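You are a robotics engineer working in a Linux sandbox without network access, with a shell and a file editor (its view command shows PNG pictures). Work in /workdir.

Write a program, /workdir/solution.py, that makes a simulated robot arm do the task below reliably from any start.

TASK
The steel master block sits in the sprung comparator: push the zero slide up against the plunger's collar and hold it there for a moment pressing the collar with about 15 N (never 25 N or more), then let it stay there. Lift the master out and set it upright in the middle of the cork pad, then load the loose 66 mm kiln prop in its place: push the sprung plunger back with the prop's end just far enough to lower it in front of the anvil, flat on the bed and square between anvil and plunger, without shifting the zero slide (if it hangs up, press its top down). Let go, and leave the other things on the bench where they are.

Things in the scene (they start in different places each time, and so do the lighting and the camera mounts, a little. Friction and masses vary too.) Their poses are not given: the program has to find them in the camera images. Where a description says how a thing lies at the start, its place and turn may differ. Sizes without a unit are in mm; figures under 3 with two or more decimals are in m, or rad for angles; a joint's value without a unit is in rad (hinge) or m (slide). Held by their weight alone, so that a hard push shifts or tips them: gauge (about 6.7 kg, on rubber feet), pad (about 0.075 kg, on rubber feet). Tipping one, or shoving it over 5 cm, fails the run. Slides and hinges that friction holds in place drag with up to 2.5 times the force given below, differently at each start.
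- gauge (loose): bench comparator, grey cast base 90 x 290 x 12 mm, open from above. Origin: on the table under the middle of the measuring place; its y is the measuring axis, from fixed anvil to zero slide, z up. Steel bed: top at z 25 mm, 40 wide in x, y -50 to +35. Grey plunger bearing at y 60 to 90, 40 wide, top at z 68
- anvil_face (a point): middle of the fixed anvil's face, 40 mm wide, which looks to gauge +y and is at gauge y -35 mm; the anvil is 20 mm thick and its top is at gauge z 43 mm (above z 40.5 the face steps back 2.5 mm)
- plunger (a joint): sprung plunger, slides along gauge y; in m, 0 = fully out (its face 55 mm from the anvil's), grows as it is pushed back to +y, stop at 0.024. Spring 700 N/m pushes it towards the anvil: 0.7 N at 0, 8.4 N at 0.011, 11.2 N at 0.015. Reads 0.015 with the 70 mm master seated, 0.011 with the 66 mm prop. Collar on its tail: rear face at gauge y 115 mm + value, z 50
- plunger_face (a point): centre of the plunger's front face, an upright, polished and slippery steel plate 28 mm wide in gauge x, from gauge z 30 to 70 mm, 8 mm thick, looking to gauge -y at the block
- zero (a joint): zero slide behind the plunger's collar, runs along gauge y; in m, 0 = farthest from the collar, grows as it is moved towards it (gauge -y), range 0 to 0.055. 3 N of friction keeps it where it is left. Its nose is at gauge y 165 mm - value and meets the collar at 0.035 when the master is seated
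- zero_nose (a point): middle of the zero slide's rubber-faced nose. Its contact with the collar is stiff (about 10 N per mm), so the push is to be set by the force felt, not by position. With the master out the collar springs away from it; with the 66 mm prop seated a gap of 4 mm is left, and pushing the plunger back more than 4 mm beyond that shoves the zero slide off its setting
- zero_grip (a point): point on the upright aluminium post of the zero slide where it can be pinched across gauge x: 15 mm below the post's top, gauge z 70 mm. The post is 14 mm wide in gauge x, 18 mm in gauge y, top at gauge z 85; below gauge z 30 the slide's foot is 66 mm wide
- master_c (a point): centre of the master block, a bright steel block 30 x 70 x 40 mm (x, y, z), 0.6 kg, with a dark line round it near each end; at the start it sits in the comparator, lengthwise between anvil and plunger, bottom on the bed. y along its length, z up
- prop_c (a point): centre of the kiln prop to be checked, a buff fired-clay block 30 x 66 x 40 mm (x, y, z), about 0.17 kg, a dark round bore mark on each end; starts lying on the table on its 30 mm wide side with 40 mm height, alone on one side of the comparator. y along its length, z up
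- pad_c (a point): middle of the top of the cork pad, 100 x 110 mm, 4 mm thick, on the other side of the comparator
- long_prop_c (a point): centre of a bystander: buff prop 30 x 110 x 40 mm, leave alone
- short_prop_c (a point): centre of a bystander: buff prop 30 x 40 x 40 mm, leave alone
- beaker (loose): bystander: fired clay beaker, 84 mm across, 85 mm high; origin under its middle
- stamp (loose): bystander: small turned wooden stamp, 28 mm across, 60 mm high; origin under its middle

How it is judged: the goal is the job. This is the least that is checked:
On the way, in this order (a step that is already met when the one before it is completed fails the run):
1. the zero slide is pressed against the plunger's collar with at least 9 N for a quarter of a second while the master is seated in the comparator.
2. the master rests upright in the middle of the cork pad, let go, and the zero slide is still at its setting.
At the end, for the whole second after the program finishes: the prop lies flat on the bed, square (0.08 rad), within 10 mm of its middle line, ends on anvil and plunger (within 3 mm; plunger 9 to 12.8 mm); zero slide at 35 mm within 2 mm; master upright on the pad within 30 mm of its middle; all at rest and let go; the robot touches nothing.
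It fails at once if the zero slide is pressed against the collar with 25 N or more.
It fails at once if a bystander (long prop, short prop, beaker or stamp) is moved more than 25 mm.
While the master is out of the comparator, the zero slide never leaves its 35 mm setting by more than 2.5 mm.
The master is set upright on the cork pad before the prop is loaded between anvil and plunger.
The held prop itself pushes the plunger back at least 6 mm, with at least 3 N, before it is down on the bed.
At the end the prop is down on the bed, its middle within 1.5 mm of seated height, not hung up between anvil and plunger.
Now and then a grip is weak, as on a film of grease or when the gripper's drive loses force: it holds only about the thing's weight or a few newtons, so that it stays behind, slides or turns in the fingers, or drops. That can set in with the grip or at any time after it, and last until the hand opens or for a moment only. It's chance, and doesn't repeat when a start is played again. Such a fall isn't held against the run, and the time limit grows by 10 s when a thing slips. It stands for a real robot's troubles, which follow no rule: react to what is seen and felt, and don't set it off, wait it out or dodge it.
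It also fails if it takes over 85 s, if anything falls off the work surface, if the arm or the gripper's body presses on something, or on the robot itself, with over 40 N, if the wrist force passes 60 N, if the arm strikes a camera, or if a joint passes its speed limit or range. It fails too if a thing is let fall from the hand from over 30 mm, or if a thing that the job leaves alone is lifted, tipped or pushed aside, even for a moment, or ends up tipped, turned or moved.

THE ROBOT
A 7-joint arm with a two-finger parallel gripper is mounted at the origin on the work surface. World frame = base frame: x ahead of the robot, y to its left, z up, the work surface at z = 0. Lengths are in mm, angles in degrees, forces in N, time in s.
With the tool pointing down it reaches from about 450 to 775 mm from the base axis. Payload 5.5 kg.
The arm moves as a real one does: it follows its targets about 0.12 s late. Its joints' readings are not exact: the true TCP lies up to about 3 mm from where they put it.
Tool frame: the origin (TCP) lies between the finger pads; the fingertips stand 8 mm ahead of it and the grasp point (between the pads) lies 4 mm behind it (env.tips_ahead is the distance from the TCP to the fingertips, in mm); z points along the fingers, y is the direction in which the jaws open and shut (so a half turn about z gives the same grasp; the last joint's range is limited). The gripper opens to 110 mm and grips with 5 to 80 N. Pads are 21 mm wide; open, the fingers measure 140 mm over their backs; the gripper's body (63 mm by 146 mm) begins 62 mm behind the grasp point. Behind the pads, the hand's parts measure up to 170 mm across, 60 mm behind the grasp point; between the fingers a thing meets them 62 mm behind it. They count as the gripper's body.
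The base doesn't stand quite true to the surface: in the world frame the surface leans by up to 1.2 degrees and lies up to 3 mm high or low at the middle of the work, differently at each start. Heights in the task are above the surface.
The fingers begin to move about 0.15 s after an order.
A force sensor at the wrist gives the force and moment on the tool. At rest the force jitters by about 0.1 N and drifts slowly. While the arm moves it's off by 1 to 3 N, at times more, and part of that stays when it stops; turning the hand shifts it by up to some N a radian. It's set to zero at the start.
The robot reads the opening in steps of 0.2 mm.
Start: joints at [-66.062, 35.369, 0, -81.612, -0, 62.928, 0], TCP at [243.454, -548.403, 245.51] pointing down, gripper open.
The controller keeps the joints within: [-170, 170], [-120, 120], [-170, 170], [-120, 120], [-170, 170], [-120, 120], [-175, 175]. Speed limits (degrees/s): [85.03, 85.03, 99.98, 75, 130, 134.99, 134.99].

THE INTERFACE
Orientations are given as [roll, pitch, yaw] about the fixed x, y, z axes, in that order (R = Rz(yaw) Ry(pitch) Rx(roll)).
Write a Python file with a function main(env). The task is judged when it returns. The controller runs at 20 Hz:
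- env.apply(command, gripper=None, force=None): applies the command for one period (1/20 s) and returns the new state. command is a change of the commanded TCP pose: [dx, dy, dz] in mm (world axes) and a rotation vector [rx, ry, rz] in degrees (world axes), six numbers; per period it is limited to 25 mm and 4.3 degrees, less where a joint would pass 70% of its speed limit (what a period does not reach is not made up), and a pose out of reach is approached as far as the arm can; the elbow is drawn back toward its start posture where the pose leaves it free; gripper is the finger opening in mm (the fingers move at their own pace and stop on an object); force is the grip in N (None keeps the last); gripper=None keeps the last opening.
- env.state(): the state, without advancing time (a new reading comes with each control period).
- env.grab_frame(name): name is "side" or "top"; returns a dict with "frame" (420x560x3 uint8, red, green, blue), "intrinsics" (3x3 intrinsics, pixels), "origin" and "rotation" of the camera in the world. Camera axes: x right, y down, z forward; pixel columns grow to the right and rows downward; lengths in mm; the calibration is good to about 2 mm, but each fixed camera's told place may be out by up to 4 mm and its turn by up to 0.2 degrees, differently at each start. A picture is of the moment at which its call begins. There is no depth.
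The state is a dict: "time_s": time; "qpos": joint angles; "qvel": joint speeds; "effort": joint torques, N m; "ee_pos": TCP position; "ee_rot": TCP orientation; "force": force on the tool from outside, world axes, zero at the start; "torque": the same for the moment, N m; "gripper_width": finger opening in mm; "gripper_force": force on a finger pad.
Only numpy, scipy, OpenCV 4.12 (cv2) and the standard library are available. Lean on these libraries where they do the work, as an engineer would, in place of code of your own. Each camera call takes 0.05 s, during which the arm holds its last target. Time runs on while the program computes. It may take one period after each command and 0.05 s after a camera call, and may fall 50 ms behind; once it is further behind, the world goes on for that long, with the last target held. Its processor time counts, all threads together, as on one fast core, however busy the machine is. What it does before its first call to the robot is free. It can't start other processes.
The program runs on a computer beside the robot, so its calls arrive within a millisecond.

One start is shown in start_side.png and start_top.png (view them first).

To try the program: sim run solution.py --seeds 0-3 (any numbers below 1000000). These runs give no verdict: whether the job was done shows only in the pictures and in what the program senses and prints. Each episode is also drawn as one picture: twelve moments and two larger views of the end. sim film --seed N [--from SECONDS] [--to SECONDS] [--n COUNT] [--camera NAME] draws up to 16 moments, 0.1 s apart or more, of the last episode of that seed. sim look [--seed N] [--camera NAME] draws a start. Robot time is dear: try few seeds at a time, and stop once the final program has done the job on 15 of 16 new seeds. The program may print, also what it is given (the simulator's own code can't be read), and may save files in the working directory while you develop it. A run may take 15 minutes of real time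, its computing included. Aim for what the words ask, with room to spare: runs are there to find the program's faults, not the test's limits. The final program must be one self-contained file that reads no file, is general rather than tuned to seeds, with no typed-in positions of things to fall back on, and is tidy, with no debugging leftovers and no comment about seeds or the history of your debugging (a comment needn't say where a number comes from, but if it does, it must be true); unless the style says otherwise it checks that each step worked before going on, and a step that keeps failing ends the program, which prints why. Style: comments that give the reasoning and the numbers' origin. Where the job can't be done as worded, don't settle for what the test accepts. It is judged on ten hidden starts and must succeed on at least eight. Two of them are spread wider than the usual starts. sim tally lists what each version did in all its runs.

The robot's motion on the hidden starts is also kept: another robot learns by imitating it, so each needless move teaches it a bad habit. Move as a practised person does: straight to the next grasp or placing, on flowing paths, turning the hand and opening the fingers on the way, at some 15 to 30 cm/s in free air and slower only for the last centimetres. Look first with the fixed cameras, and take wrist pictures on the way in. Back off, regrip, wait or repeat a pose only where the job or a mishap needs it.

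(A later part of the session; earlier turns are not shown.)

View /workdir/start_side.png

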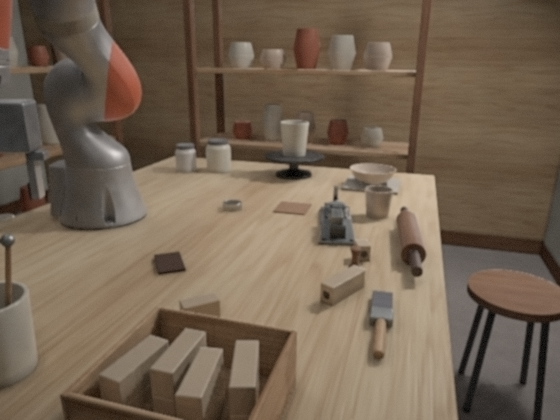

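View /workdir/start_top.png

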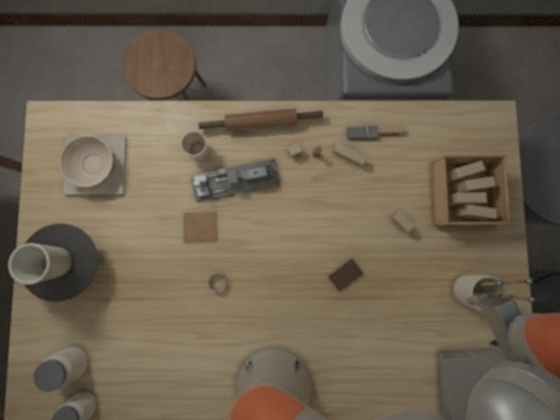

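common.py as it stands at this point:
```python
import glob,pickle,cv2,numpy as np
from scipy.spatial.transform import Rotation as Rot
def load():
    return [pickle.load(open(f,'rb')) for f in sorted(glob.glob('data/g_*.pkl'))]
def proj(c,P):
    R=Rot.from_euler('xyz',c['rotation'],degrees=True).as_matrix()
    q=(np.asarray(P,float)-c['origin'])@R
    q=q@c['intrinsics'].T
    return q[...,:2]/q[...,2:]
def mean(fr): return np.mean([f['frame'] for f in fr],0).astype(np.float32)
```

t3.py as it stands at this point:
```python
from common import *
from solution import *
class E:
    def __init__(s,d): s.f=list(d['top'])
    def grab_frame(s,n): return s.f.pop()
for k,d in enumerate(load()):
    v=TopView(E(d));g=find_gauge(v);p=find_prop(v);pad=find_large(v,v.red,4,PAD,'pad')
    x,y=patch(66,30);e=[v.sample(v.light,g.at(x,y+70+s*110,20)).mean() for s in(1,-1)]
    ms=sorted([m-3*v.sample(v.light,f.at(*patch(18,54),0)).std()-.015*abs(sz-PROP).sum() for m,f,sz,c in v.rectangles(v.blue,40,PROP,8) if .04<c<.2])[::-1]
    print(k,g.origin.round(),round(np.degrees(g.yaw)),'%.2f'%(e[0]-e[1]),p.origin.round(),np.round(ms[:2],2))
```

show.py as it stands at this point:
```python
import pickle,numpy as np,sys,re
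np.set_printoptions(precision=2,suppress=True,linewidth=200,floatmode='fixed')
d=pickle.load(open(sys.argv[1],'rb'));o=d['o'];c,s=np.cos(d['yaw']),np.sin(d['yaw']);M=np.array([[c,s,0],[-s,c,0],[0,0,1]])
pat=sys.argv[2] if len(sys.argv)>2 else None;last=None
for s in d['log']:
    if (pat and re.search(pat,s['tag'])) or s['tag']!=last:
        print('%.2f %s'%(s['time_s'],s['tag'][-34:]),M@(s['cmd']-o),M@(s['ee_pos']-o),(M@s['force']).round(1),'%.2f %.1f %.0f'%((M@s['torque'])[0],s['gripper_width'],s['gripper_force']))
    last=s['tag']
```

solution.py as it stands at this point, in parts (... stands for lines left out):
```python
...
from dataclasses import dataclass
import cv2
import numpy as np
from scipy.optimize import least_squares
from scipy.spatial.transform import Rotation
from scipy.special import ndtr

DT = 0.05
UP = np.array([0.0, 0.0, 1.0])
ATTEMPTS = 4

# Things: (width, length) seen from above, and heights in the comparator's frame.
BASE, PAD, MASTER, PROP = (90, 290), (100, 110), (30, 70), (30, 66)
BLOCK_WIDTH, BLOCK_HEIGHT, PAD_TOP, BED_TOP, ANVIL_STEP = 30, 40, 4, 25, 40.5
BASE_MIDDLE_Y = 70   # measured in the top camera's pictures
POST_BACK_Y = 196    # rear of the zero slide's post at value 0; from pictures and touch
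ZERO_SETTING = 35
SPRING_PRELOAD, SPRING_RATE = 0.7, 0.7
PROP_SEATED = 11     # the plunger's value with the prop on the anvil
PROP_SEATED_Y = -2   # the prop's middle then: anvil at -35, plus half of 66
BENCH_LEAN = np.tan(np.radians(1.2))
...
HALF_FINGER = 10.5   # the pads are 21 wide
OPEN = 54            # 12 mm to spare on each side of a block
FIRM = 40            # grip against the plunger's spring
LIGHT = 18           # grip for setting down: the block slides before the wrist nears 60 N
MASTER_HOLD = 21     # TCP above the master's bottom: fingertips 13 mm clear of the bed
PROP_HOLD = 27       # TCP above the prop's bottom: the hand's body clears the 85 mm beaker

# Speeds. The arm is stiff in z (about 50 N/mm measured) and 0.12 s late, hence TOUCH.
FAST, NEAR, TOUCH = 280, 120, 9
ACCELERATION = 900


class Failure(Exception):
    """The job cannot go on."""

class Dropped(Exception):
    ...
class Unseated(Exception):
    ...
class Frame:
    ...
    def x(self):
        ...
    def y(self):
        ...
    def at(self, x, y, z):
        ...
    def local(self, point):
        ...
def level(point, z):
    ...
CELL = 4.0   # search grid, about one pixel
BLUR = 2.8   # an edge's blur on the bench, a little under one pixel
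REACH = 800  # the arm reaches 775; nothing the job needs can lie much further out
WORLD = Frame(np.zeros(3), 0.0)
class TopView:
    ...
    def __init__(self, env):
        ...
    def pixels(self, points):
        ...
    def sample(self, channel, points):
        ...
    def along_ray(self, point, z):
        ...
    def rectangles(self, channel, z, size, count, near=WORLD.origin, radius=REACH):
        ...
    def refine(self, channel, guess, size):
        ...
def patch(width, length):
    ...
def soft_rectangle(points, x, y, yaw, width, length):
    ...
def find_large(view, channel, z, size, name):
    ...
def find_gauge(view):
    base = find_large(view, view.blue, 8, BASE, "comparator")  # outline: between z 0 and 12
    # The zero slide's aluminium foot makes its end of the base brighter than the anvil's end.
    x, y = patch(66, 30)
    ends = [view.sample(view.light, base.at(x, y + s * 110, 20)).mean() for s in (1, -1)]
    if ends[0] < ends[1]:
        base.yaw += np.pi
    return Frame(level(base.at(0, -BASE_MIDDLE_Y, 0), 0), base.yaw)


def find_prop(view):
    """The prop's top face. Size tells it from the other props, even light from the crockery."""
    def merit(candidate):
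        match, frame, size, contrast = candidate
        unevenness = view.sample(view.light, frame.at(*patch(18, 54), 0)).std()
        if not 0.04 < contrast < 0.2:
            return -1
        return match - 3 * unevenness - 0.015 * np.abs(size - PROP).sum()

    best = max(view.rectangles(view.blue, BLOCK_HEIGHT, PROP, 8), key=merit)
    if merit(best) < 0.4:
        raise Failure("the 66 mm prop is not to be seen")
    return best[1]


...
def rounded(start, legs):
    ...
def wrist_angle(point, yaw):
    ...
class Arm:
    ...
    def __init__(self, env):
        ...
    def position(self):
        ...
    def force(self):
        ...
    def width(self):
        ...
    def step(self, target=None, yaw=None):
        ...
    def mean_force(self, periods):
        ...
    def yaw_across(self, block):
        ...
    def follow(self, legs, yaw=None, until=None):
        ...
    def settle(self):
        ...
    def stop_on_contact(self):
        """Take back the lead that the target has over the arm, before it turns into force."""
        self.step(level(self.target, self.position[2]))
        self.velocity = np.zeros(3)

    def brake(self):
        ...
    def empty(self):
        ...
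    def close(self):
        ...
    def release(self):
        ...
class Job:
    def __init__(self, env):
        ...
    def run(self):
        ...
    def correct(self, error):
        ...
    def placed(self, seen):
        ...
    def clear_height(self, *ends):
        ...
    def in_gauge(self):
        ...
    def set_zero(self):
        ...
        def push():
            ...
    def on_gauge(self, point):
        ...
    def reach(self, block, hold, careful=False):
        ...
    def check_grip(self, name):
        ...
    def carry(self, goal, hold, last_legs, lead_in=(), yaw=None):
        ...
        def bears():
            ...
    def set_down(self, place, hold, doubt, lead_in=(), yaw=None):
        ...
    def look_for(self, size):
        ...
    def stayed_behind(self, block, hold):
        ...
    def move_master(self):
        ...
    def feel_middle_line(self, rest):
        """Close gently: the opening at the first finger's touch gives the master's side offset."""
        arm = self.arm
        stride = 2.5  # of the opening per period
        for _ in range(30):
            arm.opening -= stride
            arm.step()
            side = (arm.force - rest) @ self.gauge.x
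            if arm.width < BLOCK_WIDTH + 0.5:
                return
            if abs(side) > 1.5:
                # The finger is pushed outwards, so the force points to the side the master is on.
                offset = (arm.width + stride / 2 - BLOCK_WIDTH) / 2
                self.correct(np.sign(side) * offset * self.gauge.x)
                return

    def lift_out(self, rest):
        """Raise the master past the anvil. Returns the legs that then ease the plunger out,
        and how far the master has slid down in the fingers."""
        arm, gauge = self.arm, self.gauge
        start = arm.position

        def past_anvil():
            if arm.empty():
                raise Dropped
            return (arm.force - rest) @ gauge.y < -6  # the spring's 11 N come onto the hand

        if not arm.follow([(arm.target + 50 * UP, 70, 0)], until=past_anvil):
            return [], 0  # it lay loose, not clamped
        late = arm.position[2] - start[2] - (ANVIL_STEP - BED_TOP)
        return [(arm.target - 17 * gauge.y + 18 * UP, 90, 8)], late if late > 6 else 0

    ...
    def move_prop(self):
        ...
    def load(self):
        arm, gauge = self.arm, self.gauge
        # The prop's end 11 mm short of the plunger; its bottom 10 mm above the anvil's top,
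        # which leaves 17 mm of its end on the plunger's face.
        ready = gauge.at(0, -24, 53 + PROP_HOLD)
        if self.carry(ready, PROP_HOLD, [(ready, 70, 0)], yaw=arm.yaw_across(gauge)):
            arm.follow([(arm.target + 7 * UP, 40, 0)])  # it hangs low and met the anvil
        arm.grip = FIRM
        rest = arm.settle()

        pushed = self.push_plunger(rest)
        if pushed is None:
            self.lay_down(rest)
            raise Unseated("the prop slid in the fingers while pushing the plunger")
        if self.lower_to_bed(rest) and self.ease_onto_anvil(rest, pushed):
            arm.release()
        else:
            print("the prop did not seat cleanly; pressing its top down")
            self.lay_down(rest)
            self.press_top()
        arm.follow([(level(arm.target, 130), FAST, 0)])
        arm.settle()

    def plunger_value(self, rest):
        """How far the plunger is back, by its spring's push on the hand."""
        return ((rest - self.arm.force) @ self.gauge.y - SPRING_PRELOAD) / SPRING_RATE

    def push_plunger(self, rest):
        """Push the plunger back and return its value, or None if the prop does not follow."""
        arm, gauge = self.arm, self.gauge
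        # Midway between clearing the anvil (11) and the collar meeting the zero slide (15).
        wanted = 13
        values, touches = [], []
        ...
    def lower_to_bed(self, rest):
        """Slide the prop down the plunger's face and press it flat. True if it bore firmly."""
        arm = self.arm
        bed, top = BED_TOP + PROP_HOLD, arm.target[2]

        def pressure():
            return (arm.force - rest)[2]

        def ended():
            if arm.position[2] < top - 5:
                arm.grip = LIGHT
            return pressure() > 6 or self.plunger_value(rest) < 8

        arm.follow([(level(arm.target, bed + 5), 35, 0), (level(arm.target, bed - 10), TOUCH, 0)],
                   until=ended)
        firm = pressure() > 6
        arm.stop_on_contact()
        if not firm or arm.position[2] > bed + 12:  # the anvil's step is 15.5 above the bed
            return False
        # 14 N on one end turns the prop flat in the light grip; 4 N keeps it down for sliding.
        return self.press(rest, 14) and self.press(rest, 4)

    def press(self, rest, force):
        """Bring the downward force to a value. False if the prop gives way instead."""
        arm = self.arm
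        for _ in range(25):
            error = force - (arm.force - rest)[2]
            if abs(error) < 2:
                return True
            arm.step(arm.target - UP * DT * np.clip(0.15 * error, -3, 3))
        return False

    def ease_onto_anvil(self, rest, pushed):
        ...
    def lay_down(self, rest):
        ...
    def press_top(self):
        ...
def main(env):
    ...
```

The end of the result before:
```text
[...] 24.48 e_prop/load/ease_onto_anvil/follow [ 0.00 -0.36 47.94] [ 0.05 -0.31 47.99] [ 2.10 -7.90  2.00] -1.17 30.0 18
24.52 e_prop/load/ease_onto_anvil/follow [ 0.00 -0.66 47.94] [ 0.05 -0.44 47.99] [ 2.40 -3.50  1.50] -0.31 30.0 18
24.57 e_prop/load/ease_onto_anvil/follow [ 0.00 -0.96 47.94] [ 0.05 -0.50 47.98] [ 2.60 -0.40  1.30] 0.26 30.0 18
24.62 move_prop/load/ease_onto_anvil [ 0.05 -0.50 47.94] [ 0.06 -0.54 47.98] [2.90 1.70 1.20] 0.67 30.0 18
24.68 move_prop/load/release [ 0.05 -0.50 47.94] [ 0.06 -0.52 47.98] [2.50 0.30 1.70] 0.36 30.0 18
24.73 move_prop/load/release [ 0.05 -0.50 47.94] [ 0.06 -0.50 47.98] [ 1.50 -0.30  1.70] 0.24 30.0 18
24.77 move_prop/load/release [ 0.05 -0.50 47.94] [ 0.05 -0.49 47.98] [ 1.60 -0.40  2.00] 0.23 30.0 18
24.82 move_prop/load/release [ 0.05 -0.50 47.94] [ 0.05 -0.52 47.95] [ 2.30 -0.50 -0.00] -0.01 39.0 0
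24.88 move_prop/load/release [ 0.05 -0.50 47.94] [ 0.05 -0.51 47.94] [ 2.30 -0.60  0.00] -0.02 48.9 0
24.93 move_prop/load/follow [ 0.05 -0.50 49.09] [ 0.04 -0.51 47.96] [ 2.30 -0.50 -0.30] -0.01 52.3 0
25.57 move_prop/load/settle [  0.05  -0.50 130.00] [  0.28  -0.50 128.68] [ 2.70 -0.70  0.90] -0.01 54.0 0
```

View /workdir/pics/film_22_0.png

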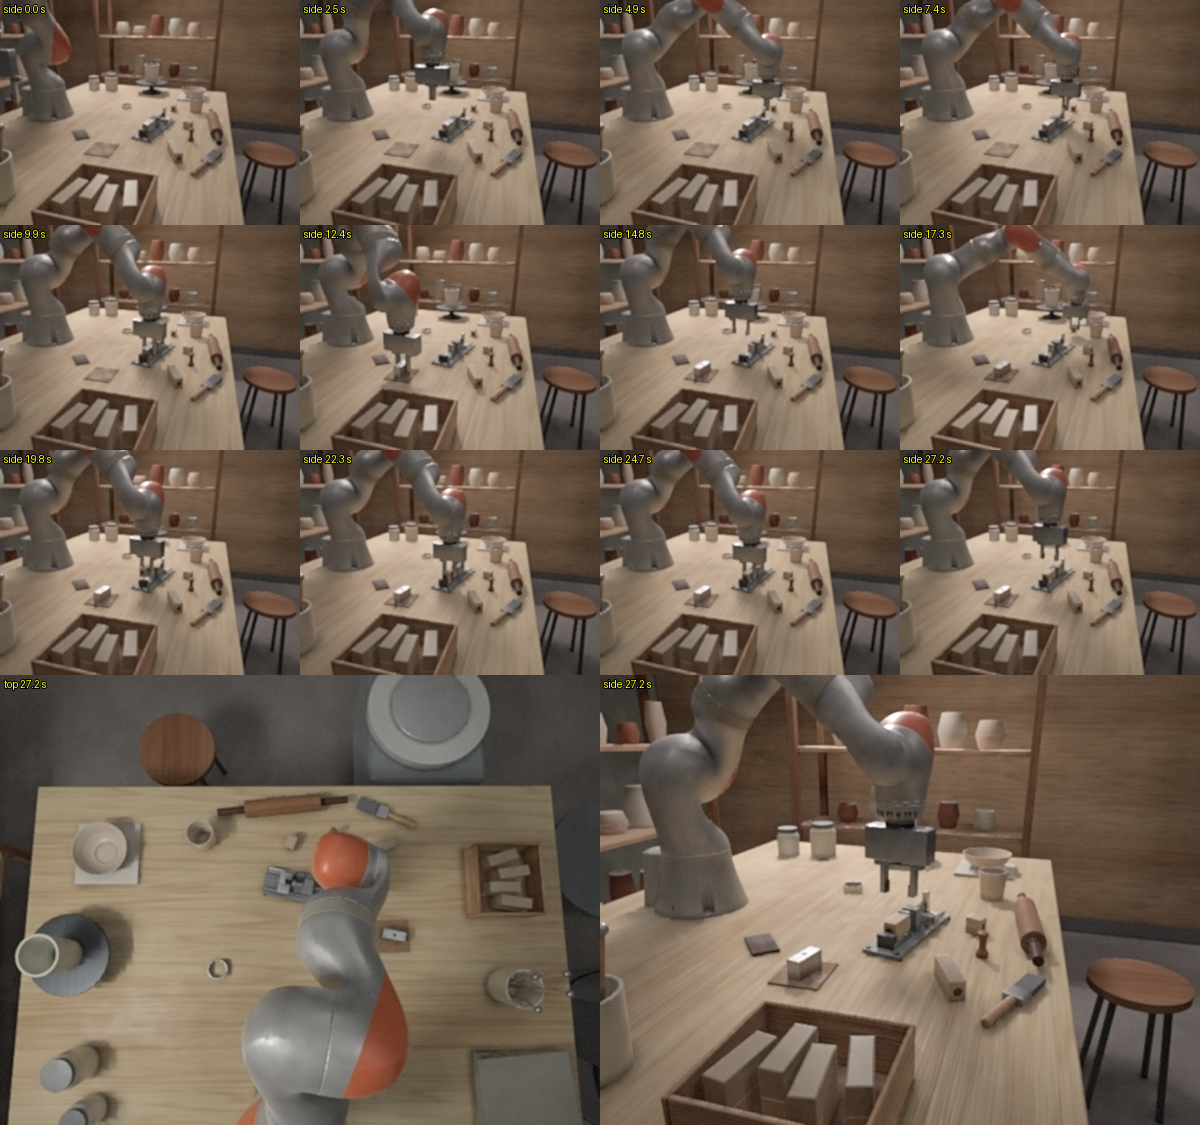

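```bash
cd /workdir; python3 - <<'E'
s=open('solution.py').read()
def rep(a,b):
    global s
    assert s.count(a)==1,a
    s=s.replace(a,b)
rep('''            if arm.width < BLOCK_WIDTH + 0.5:
                return
            if abs(side) > 1.5:''','''            if abs(side) > 1.5:''')
rep('''                self.correct(np.sign(side) * offset * self.gauge.x)
                return
''','''                self.correct(np.sign(side) * offset * self.gauge.x)
                return
            if arm.width < BLOCK_WIDTH + 0.5:
                return
''')
rep("BED_TOP, ANVIL_STEP = 30, 40, 4, 25, 40.5","BED_TOP, ANVIL_TOP = 30, 40, 4, 25, 43")
rep('''        late = arm.position[2] - start[2] - (ANVIL_STEP - BED_TOP)
''','''        late = arm.position[2] - start[2] - (ANVIL_TOP - BED_TOP)  # readings are 3.5 mm apart
''')
rep("late if late > 6 else 0","late - 2 if late > 5 else 0")
rep("280, 120, 9","280, 120, 8")
rep("level(self.target, self.position[2]))","level(self.target, self.position[2] - 0.15))")
rep("bed, top = BED_TOP + PROP_HOLD, arm.target[2]","bed = BED_TOP + PROP_HOLD")
rep("arm.position[2] < top - 5","arm.position[2] < bed + 18")
rep("bed + 5), 35, 0), (level(arm.target, bed - 10)","bed + 6), 35, 0), (level(arm.target, bed - 12)")
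rep("0.15 * error, -3, 3","0.2 * error, -3, 3")
rep('''    x, y = patch(66, 30)
    ends = [view.sample(view.light, base.at(x, y + s * 110, 20)).mean() for s in (1, -1)]
''','''    # Each end is compared with the wood round it, as the arm's shadow may lie on one of them.
    x, y = patch(66, 30)
    ends = [view.sample(view.light, base.at(x, y + end, 20)).mean()
            - np.percentile(view.sample(view.light, base.at(2.6 * x, y + end, 0)), 75)
            for end in (105, -105)]
''')
open('solution.py','w').write(s)
E
cat > t4.py <<'E'
from common import *
from solution import *
class E:
    def __init__(s,d): s.f=list(d['top'])
    def grab_frame(s,n): return s.f.pop()
R=[]
for k,d in enumerate(load()):
    v=TopView(E(d));g=find_gauge(v)
    S=lambda x,y,z:v.sample(v.light,g.at(x,y+70,z))
    x,y=patch(66,30);r=[]
    r.append([S(x,y+e,20).mean() for e in(105,-105)])
    r.append([S(x,y+e,20).mean()-np.percentile(S(2.6*x,y+e,0),75) for e in(105,-105)])
    r.append([S(x,y+e,20).mean()-np.percentile(S(2.6*x,y+e,0),75) for e in(115,-115)])
    xx=np.sign(x)*(20+abs(x)*.55)
    r.append([S(xx,y+e,20).mean()-np.percentile(S(2.6*x,y+e,0),75) for e in(105,-105)])
    r.append([np.percentile(S(x*1.2,y*.6+e,15),85)-np.percentile(S(2.6*x,y+e,0),75) for e in(122,-122)])
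    R.append([a-b for a,b in r])
R=np.array(R);print(R.min(0).round(2),R.mean(0).round(2),R.std(0).round(2))
E
python3 t4.py
```

```text
[-0.2   0.05 -0.1  -0.07 -0.14] [0.33 0.28 0.4  0.27 0.32] [0.2  0.14 0.18 0.12 0.14]
```

```bash
cd /workdir; cat > t4.py <<'E'
from common import *
from solution import *
class E:
    def __init__(s,d): s.f=list(d['top'])
    def grab_frame(s,n): return s.f.pop()
R=[]
for k,d in enumerate(load()):
    v=TopView(E(d));b=find_large(v,v.blue,8,BASE,'');b.origin[2]=0
    if np.cos(b.yaw)<0:b.yaw+=np.pi
    r=[]
    for f in (b,Frame(b.origin,b.yaw+np.pi)):
        def S(y,w,l,z):
            px,py=patch(w,l);return v.sample(v.light,f.at(px,py+y-70,z)).mean()
        r.append([S(-15,20,25,65)-S(-48,25,8,43),S(0,20,50,65)-S(-47,25,8,43), S(180,60,24,30)-S(-47,25,8,43)])
    R.append(np.subtract(*r))
R=np.array(R);print(R.round(2).T);print(R.min(0).round(2),R.mean(0).round(2),R.std(0).round(2))
E
python3 t4.py
```

```text
[[1.35 1.53 1.42 2.03 1.77 1.5  1.46 1.02 1.59 2.29 1.27 1.58 1.18 0.85
  0.98 1.12 1.32 1.38 1.14 0.74]
 [1.13 1.49 1.3  1.87 1.92 1.42 1.33 0.85 1.46 2.15 1.4  1.43 1.39 0.84
  1.04 1.09 1.25 1.21 0.94 0.83]
 [1.09 1.65 1.62 2.1  2.43 2.02 1.43 0.8  1.58 2.39 1.68 1.45 1.73 0.98
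  1.   0.99 1.22 1.48 0.99 0.69]]
[0.74 0.83 0.69] [1.37 1.32 1.47] [0.37 0.35 0.49]
```

```bash
cd /workdir; python3 - <<'E'
s=open('solution.py').read()
a=s.index("    # The zero slide's aluminium foot");b=s.index("def find_prop")
s=s[:a]+'''    either_way = [Frame(level(base.at(0, -side * BASE_MIDDLE_Y, 0), 0), base.yaw + turn)
                  for side, turn in ((1, 0), (-1, np.pi))]

    def master_against_anvil(gauge):
        """The right way round, the bright master lies next to the dark anvil."""
        x, y = patch(25, 8)
        return (view.sample(view.light, gauge.at(*patch(20, 50), BED_TOP + BLOCK_HEIGHT)).mean()
                - view.sample(view.light, gauge.at(x, y - 47, ANVIL_TOP)).mean())

    return max(either_way, key=master_against_anvil)


'''+s[b:]
open('solution.py','w').write(s)
E
python3 t3.py | cut -c1-28 | tr '\n' ';'
cat >> harness.py <<'E'
        L=e.log
        def last(t,k=-1):
            x=[s for s in L if t in s['tag']];return x[k] if x else None
        G=j.gauge;loc=lambda s:G.local(s['ee_pos']).round(1) if s else None
        z=[s['force']@G.y for s in L if s['tag']=='set_zero'];r=last('set_zero/settle')['force']@G.y
        if z: print('zero: drag %.1f max %.1f'%(np.median(z[:5])-r,max(z)-r),'| pad',loc(last('set_down/release')),'| pushed',loc(last('push_plunger')),'| anvil',loc(last('ease_onto')))
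        weak=[(round(s['time_s'],1),s['tag'][-22:],round(s['gripper_force'])) for a,s in zip(L,L[1:]) if 28<s['gripper_width']<32 and 28<a['gripper_width']<32 and s['gripper_force']<a['gripper_force']-2 and abs(s['gripper_force']-LIGHT)>1]
        print('dips',weak[:4],'q7',round(min(s['qpos'][6] for s in L)),round(max(s['qpos'][6] for s in L)),'resync',sum(1 for a,s in zip(L,L[1:]) if 'settle' in s['tag'] and 'settle' in a['tag'] and np.linalg.norm(s['cmd']-a['cmd'])>1e-6))
E
cat solution.py harness.py > dev.py; sim run dev.py --seeds 1-8
```

```text
0 [572. -38.   0.] 11 0.25 [;1 [ 591. -111.    0.] 347 0.;2 [ 618. -176.    0.] 2 0.46;3 [ 588. -110.    0.] 349 0.;4 [532.  68.   0.] 354 0.78 ;5 [575. -74.   0.] 349 0.64 ;6 [600.  65.   0.] 353 0.47 ;7 [634.  29.   0.] 357 0.18 ;8 [450. -16.   0.] 7 0.43 [6;9 [485.  33.   0.] 7 0.70 [ ;10 [604. 115.   0.] 352 0.57;11 [621.   1.   0.] 348 0.40;12 [497.  32.   0.] 354 0.62;13 [576. -95.   0.] 351 0.37;14 [470.  28.   0.] 348 0.35;15 [437.  50.   0.] 356 0.18;16 [498.  16.   0.] 9 0.34 [;17 [ 458. -128.    0.] 357 0;18 [522.  34.   0.] 349 0.29;19 [457. -94.   0.] 349 0.23;seed 1: ran (29.04 s, 0.24 s of it while the program computed)
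  peaks (forces smoothed over 0.04 s; joint_speed as a share of its limit): {'wrist_N': 20.35, 'joint_speed': 0.47}
  printed:
    DONE
    /workdir/data/r_22541746.pkl gauge [572. -38.   0.] 11 shift [ 7.  -2.5  0. ] slope [-0.09  0.27  0.  ]
    zero: drag 3.9 max 20.3 | pad [-67.  494.9  27.4] | pushed [-0.1 -1.  80. ] | anvil [ 0.  -3.  50.1]
    dips [] q7 0 125 resync 0
seed 2: ran (27.45 s, 0.25 s of it while the program computed)
  peaks (forces smoothed over 0.04 s; joint_speed as a share of its limit): {'wrist_N': 22.04, 'joint_speed': 0.43}
  printed:
    DONE
    /workdir/data/r_484370802.pkl gauge [ 588. -110.    0.] 349 shift [-0.9  2.8  0. ] slope [ 0.03  0.73 -0.  ]
    zero: drag 4.2 max 19.7 | pad [  39.6 -270.5   21.5] | pushed [-0.1 -3.6 80. ] | anvil [-0.  -4.7 51.3]
    dips [] q7 0 122 resync 0
seed 3: ran (29.24 s, 0.24 s of it while the program computed)
  peaks (forces smoothed over 0.04 s; joint_speed as a share of its limit): {'wrist_N': 20.99, 'joint_speed': 0.47}
  printed:
    the master slipped from the fingers
    DONE
    /workdir/data/r_539953492.pkl gauge [ 618. -176.    0.] 2 shift [-3.3  5.1  0. ] slope [-0.02  0.1   0.  ]
    zero: drag 5.2 max 20.9 | pad [-82.6 548.7  25.9] | pushed [-0.1 -2.6 80.1] | anvil [ 0.  -4.5 54.5]
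    dips [] q7 0 125 resync 0
seed 4: ran (46.83 s, 0.23 s of it while the program computed)
  peaks (forces smoothed over 0.04 s; joint_speed as a share of its limit): {'wrist_N': 21.56, 'joint_speed': 0.5}
  printed:
    the prop slid in the fingers while pushing the plunger
    DONE
    /workdir/data/r_376912342.pkl gauge [575. -74.   0.] 349 shift [4.6 2.6 0. ] slope [-0.07 -0.37  0.  ]
    zero: drag 5.2 max 20.9 | pad [-171.8  512.5   29.6] | pushed [-0.1 -2.4 79.9] | anvil [-0.  -4.2 49.7]
    dips [] q7 0 143 resync 0
seed 5: ran (28.06 s, 0.11 s of it while the program computed)
  peaks (forces smoothed over 0.04 s; joint_speed as a share of its limit): {'wrist_N': 24.92, 'joint_speed': 0.67}
  printed:
    the master slipped from the fingers
    DONE
    /workdir/data/r_153573490.pkl gauge [532.  68.   0.] 354 shift [0.7 2.8 0. ] slope [-0.06 -0.59  0.  ]
    zero: drag 6.6 max 22.8 | pad [ 3.000e-01 -3.278e+02  2.850e+01] | pushed [ 0.1 -3.5 79.9] | anvil [ 0.1 -4.5 46. ]
    dips [(10.0, 'master/lift_out/follow', 23)] q7 0 146 resync 0
seed 6: ran (25.92 s, 0.22 s of it while the program computed)
  peaks (forces smoothed over 0.04 s; joint_speed as a share of its limit): {'wrist_N': 21.25, 'joint_speed': 0.58}
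  printed:
    DONE
    /workdir/data/r_502520570.pkl gauge [634.  29.   0.] 357 shift [8.3 5.  0. ] slope [-0.74 -1.    0.  ]
    zero: drag 4.4 max 20.5 | pad [-202.9 -313.5   33.3] | pushed [-0.1 -5.  79.9] | anvil [ 0.  -6.6 48.4]
    dips [] q7 0 115 resync 0
seed 7: ran (26.89 s, 0.29 s of it while the program computed)
  peaks (forces smoothed over 0.04 s; joint_speed as a share of its limit): {'wrist_N': 29.95, 'joint_speed': 0.59}
  printed:
    DONE
    /workdir/data/r_671313603.pkl gauge [600.  65.   0.] 353 shift [-2.1  2.8  0. ] slope [-0.52  1.48  0.  ]
    zero: drag 5.3 max 21.4 | pad [-151.2  298.7   34.6] | pushed [-0.1 -3.9 79.9] | anvil [ 0.1 -5.3 49.7]
    dips [] q7 0 136 resync 0
seed 8: stopped at 4.19 s: the force at the wrist passed 60 N (4.19 s, 0.27 s of it while the program computed)
  peaks (forces smoothed over 0.04 s; joint_speed as a share of its limit): {'wrist_N': 60.8, 'joint_speed': 0.54}
  printed:
    /workdir/data/r_674046149.pkl gauge [450. -16.   0.] 7 shift [0. 0. 0.] slope [0. 0. 0.]
seed 1 drawn, picture: /workdir/pics/film_30_1.png
seed 2 drawn, picture: /workdir/pics/film_30_2.png
seed 3 drawn, picture: /workdir/pics/film_30_3.png
seed 4 drawn, picture: /workdir/pics/film_30_4.png
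seed 5 drawn, picture: /workdir/pics/film_30_5.png
seed 6 drawn, picture: /workdir/pics/film_30_6.png
seed 7 drawn, picture: /workdir/pics/film_30_7.png
seed 8 drawn, picture: /workdir/pics/film_30_8.png
8 run
```

```bash
cd /workdir; python3 show.py data/r_674046149.pkl . | tail -22; python3 show.py data/r_376912342.pkl 'push_pl|lay_down' | tail -n +14| cut -c1-150 | head -90; sim film --seed 4 --from 21 --to 36 --n 16
```

View /workdir/pics/film_30_8.png

```text
12.88 move_prop/reach/follow [  -1.95 -225.68   27.57] [  -1.96 -225.68   26.46] [-0.40  1.30 -0.30] 0.04 52.3 0
16.93 move_prop/close [-171.83  512.46   23.66] [-171.96  512.30   24.90] [-0.30  1.10 -0.50] 0.03 54.0 0
17.23 move_prop/load/carry/follow [-171.83  512.46   24.81] [-171.84  512.45   23.70] [-0.40  1.40 -1.30] 0.08 29.8 40
20.33 move_prop/load/settle [ -0.00 -24.00  80.00] [ -0.23 -23.99  81.12] [-0.60  1.10 -2.80] 0.04 29.8 40
20.58 move_prop/load/push_plunger [  0.00 -22.75  80.00] [ -0.09 -23.94  79.92] [-0.40  0.60 -1.90] 0.02 29.8 40
20.63 move_prop/load/push_plunger [  0.00 -21.50  80.00] [ -0.09 -23.54  79.92] [-0.70  0.60 -1.90] -0.00 29.8 40
20.68 move_prop/load/push_plunger [  0.00 -20.25  80.00] [ -0.09 -22.71  79.92] [-0.80  0.50 -1.90] 0.03 29.8 40
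20.73 move_prop/load/push_plunger [  0.00 -19.00  80.00] [ -0.09 -21.60  79.92] [-0.70  0.80 -2.00] 0.04 29.8 40
20.78 move_prop/load/push_plunger [  0.00 -17.75  80.00] [ -0.08 -20.42  79.92] [-0.70  0.90 -2.30] 0.05 29.8 40
20.83 move_prop/load/push_plunger [  0.00 -16.50  80.00] [ -0.08 -19.16  79.92] [-0.60  0.90 -2.00] 0.04 29.8 40
20.88 move_prop/load/push_plunger [  0.00 -15.25  80.00] [ -0.08 -17.91  79.92] [-0.70  1.10 -2.00] 0.03 29.8 40
20.93 move_prop/load/push_plunger [  0.00 -14.00  80.00] [ -0.09 -16.66  79.91] [-0.90  0.90 -2.20] 0.04 29.8 40
20.98 move_prop/load/push_plunger [  0.00 -12.75  80.00] [ -0.08 -15.41  79.92] [-0.50  1.00 -2.10] 0.05 29.8 40
21.03 move_prop/load/push_plunger [  0.00 -11.50  80.00] [ -0.08 -14.21  79.92] [-1.20 -0.50 -1.70] -0.28 29.8 40
21.08 move_prop/load/push_plunger [  0.00 -10.25  80.00] [ -0.08 -13.05  79.92] [-1.00 -1.20 -1.90] -0.46 29.8 40
21.13 move_prop/load/push_plunger [ 0.00 -9.00 80.00] [ -0.09 -11.86  79.92] [-1.20 -2.00 -1.50] -0.62 29.8 40
21.18 move_prop/load/push_plunger [ 0.00 -7.75 80.00] [ -0.09 -10.68  79.92] [-0.90 -2.80 -1.60] -0.79 29.8 40
21.23 move_prop/load/push_plunger [ 0.00 -6.50 80.00] [-0.09 -9.49 79.93] [-1.10 -3.70 -1.20] -0.93 29.8 40
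21.28 move_prop/load/push_plunger [ 0.00 -5.43 80.00] [-0.09 -8.31 79.93] [-0.80 -4.20 -1.10] -1.07 29.8 40
21.33 move_prop/load/push_plunger [ 0.00 -4.46 80.00] [-0.08 -7.18 79.93] [-1.20 -4.90 -1.20] -1.14 29.8 40
21.38 move_prop/load/push_plunger [ 0.00 -3.65 80.00] [-0.06 -6.14 79.95] [-0.50 -5.50 -0.60] -1.28 29.8 40
21.43 move_prop/load/push_plunger [ 0.00 -2.96 80.00] [-0.05 -5.21 79.95] [-0.60 -6.20 -0.50] -1.36 29.8 40
21.48 move_prop/load/push_plunger [ 0.00 -2.42 80.00] [-0.04 -4.42 79.96] [-0.70 -6.00 -0.30] -1.42 29.8 40
21.53 move_prop/load/push_plunger [ 0.00 -1.84 80.00] [-0.03 -3.74 79.97] [-0.70 -6.80 -0.40] -1.46 29.8 40
21.58 move_prop/load/push_plunger [ 0.00 -1.42 80.00] [-0.01 -3.14 79.97] [-1.20 -6.70  0.10] -1.49 29.8 40
21.63 move_prop/load/push_plunger [ 0.00 -0.98 80.00] [-0.02 -2.61 79.97] [-0.50 -7.00  0.00] -1.51 29.8 40
21.68 move_prop/load/push_plunger [ 0.00 -0.60 80.00] [-0.01 -2.14 79.98] [-0.70 -6.70  0.40] -1.53 29.8 40
21.73 move_prop/load/push_plunger [ 0.00 -0.17 80.00] [-0.02 -1.71 79.98] [-0.50 -7.10 -0.10] -1.54 29.8 40
21.78 move_prop/load/push_plunger [ 0.00  0.18 80.00] [-0.02 -1.31 79.98] [-0.60 -7.10  0.30] -1.54 29.8 40
21.83 move_prop/load/push_plunger [ 0.00  0.53 80.00] [-0.02 -0.91 79.97] [-0.70 -7.10  0.30] -1.55 29.8 40
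21.88 move_prop/load/push_plunger [ 0.00  0.87 80.00] [-0.00 -0.55 79.99] [-0.70 -7.50  0.60] -1.56 29.8 40
21.93 move_prop/load/push_plunger [ 0.00  1.14 80.00] [-0.01 -0.19 79.99] [-0.60 -7.40  0.80] -1.57 29.8 40
21.98 move_prop/load/lay_down/follow [ 0.00  1.14 79.70] [-0.02  0.18 79.96] [-0.50 -5.90 -0.40] -1.29 30.0 18
22.03 move_prop/load/lay_down/follow [ 0.00  1.14 79.40] [ 0.02  0.43 79.86] [-0.10 -5.00  0.00] -1.26 30.0 18
22.08 move_prop/load/lay_down/follow [ 0.00  1.14 79.02] [ 0.01  0.53 79.66] [-0.60 -5.70  0.50] -1.28 30.0 18
22.13 move_prop/load/lay_down/follow [ 0.00  1.14 78.42] [ 0.00  0.56 79.37] [-0.60 -5.90  0.20] -1.29 30.0 18
22.18 move_prop/load/lay_down/follow [ 0.00  1.14 77.82] [ 0.01  0.55 78.95] [-0.40 -5.60  0.20] -1.31 30.0 18
22.23 move_prop/load/lay_down/follow [ 0.00  1.14 77.22] [ 0.00  0.55 78.44] [-0.20 -5.80 -0.00] -1.31 30.0 18
22.28 move_prop/load/lay_down/follow [ 0.00  1.14 76.62] [ 0.00  0.53 77.87] [-0.20 -5.80 -0.20] -1.31 30.0 18
22.33 move_prop/load/lay_down/follow [ 0.00  1.14 76.02] [-0.01  0.55 77.27] [-0.30 -6.10 -0.10] -1.32 30.0 18
22.38 move_prop/load/lay_down/follow [ 0.00  1.14 75.42] [-0.00  0.56 76.69] [ 0.30 -6.10  0.30] -1.32 30.0 18
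22.43 move_prop/load/lay_down/follow [ 0.00  1.14 74.82] [-0.01  0.55 76.08] [-0.20 -5.60  0.20] -1.31 30.0 18
22.48 move_prop/load/lay_down/follow [ 0.00  1.14 74.22] [-0.01  0.55 75.48] [-0.50 -5.90  0.30] -1.33 30.0 18
22.53 move_prop/load/lay_down/follow [ 0.00  1.14 73.62] [-0.01  0.57 74.89] [-0.20 -5.90 -0.10] -1.32 30.0 18
22.58 move_prop/load/lay_down/follow [ 0.00  1.14 73.02] [-0.01  0.55 74.29] [-0.20 -6.50  0.10] -1.34 30.0 18
22.63 move_prop/load/lay_down/follow [ 0.00  1.14 72.42] [-0.01  0.55 73.68] [-0.50 -6.50  0.40] -1.33 30.0 18
22.68 move_prop/load/lay_down/follow [ 0.00  1.14 71.82] [-0.01  0.55 73.09] [-0.30 -6.60  0.00] -1.32 30.0 18
22.73 move_prop/load/lay_down/follow [ 0.00  1.14 71.22] [-0.00  0.55 72.49] [-0.40 -6.50  0.50] -1.34 30.0 18
22.78 move_prop/load/lay_down/follow [ 0.00  1.14 70.62] [ 0.00  0.54 71.89] [-0.80 -6.40  0.40] -1.32 30.0 18
22.83 move_prop/load/lay_down/follow [ 0.00  1.14 70.02] [-0.00  0.54 71.29] [-0.50 -6.70  0.20] -1.33 30.0 18
22.88 move_prop/load/lay_down/follow [ 0.00  1.14 69.42] [-0.01  0.54 70.69] [-0.20 -6.80  0.60] -1.34 30.0 18
22.93 move_prop/load/lay_down/follow [ 0.00  1.14 68.82] [ 0.00  0.53 70.09] [-0.40 -6.70 -0.00] -1.32 30.0 18
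22.98 move_prop/load/lay_down/follow [ 0.00  1.14 68.22] [-0.01  0.54 69.49] [-0.30 -6.90  0.10] -1.34 30.0 18
23.03 move_prop/load/lay_down/follow [ 0.00  1.14 67.62] [-0.00  0.53 68.89] [-0.30 -6.40  0.40] -1.36 30.0 18
23.08 move_prop/load/lay_down/follow [ 0.00  1.14 67.02] [-0.00  0.53 68.29] [-0.80 -6.70  0.40] -1.35 30.0 18
23.13 move_prop/load/lay_down/follow [ 0.00  1.14 66.62] [-0.00  0.53 67.70] [-0.60 -6.60  0.40] -1.35 30.0 18
23.18 move_prop/load/lay_down/follow [ 0.00  1.14 66.32] [-0.01  0.53 67.17] [-0.60 -6.60  0.20] -1.34 30.0 18
23.23 move_prop/load/lay_down/follow [ 0.00  1.14 66.02] [-0.01  0.52 66.74] [-0.50 -6.50  0.50] -1.35 30.0 18
23.28 move_prop/load/lay_down/follow [ 0.00  1.14 66.00] [-0.01  0.52 66.39] [-0.40 -6.70  0.60] -1.36 30.0 18
23.33 prop/load/lay_down/stop_on_contact [ 0.00  1.14 66.24] [-0.02  0.52 66.17] [-0.20 -6.80  0.30] -1.35 30.0 18
23.38 move_prop/load/lay_down/release [ 0.00  1.14 66.24] [-0.02  0.51 66.14] [-0.60 -6.90  0.00] -1.36 30.0 18
23.43 move_prop/load/lay_down/release [ 0.00  1.14 66.24] [-0.03  0.51 66.16] [-0.60 -6.80 -0.60] -1.38 30.0 18
23.48 move_prop/load/lay_down/release [ 0.00  1.14 66.24] [-0.04  0.51 66.17] [-0.40 -6.70 -0.80] -1.38 30.0 18
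23.53 move_prop/load/lay_down/release [ 0.00  1.14 66.24] [-0.02  0.91 66.21] [-0.90  1.50  0.20] 0.07 39.0 0
23.58 move_prop/load/lay_down/release [ 0.00  1.14 66.24] [-0.01  1.11 66.23] [-0.50  1.00  0.30] 0.03 48.9 0
23.63 move_prop/reach/release [ 0.00  1.14 66.24] [-0.01  1.14 66.24] [-0.50  1.00 -0.10] 0.04 52.3 0
23.68 move_prop/reach/follow [ 0.00 -0.02 66.24] [-0.00  1.11 66.24] [-0.40  1.50  0.30] 0.07 53.5 0
23.93 move_prop/reach/settle [ -0.00 -10.00  66.24] [-0.00 -8.52 66.24] [-0.60 -0.30 -0.20] -0.01 54.0 0
24.18 move_prop/reach/follow [ -0.00 -10.00  65.94] [-0.01 -9.99 66.23] [-0.60  1.20  0.10] 0.04 54.0 0
25.18 move_prop/close [ -0.00 -10.00  56.00] [ -0.02 -10.00  56.30] [-0.50  1.20 -0.10] 0.05 54.0 0
25.48 move_prop/set_down/carry/follow [ -0.00 -10.00  57.15] [ -0.03 -10.00  56.03] [-0.10  1.10 -1.20] 0.03 29.8 40
30.38 rop/set_down/carry/stop_on_contact [-171.83  512.46   29.57] [-171.81  512.46   29.60] [-3.70 -3.70 16.10] -0.88 30.0 18
30.43 move_prop/set_down/release [-171.83  512.46   29.57] [-171.81  512.44   29.65] [-2.00 -1.90 10.10] -0.52 30.0 18
30.68 move_prop/look_for/follow [-171.83  512.46   30.72] [-171.84  512.45   29.60] [-0.60  1.30 -0.30] 0.06 52.3 0
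33.78 move_prop/look_for/settle [-68.99  36.54 150.00] [-69.29  37.89 149.99] [0.00 0.30 0.20] -0.03 54.0 0
34.18 move_prop/reach/follow [-69.23  37.64 149.90] [-69.01  36.58 149.99] [-0.40  0.80 -0.00] 0.02 54.0 0
36.78 move_prop/close [-168.09  496.39   23.76] [-168.22  496.24   25.61] [-0.10  1.10 -1.00] 0.04 54.0 0
37.08 move_prop/load/carry/follow [-168.09  496.39   24.91] [-168.12  496.37   23.81] [-0.30  1.50 -1.50] 0.07 29.8 40
40.08 move_prop/load/settle [ -0.00 -24.00  80.00] [ -0.23 -23.98  82.36] [-0.80  1.30 -3.50] 0.05 29.8 40
40.38 move_prop/load/push_plunger [  0.00 -22.75  80.00] [ -0.09 -23.94  79.93] [-0.40  0.60 -2.00] 0.02 29.8 40
40.43 move_prop/load/push_plunger [  0.00 -21.50  80.00] [ -0.09 -23.54  79.92] [-0.20  0.30 -2.10] 0.00 29.8 40
40.48 move_prop/load/push_plunger [  0.00 -20.25  80.00] [ -0.09 -22.72  79.92] [-0.50  0.50 -2.30] 0.03 29.8 40
40.53 move_prop/load/push_plunger [  0.00 -19.00  80.00] [ -0.09 -21.61  79.92] [-0.30  0.90 -2.30] 0.03 29.8 40
40.58 move_prop/load/push_plunger [  0.00 -17.75  80.00] [ -0.09 -20.42  79.92] [-0.50  0.90 -2.20] 0.04 29.8 40
40.63 move_prop/load/push_plunger [  0.00 -16.50  80.00] [ -0.09 -19.18  79.92] [-0.20  1.30 -2.30] 0.06 29.8 40
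40.68 move_prop/load/push_plunger [  0.00 -15.25  80.00] [ -0.09 -17.92  79.92] [-0.30  1.00 -2.20] 0.06 29.8 40
40.73 move_prop/load/push_plunger [  0.00 -14.00  80.00] [ -0.09 -16.67  79.92] [-0.30  1.00 -2.50] 0.04 29.8 40
40.78 move_prop/load/push_plunger [  0.00 -12.75  80.00] [ -0.08 -15.42  79.92] [-0.40  0.70 -2.10] 0.05 29.8 40
40.83 move_prop/load/push_plunger [  0.00 -11.50  80.00] [ -0.09 -14.23  79.92] [-0.70 -0.80 -2.30] -0.30 29.8 40
40.88 move_prop/load/push_plunger [  0.00 -10.25  80.00] [ -0.09 -13.06  79.92] [-0.70 -1.50 -1.80] -0.45 29.8 40
picture: /workdir/pics/part_1_4.png
Traceback (most recent call last):
  File "/workdir/show.py", line 3, in <module>
    d=pickle.load(open(sys.argv[1],'rb'));o=d['o'];c,s=np.cos(d['yaw']),np.sin(d['yaw']);M=np.array([[c,s,0],[-s,c,0],[0,0,1]])
                  ~~~~^^^^^^^^^^^^^^^^^^
FileNotFoundError: [Errno 2] No such file or directory: 'data/r_674046149.pkl'
```

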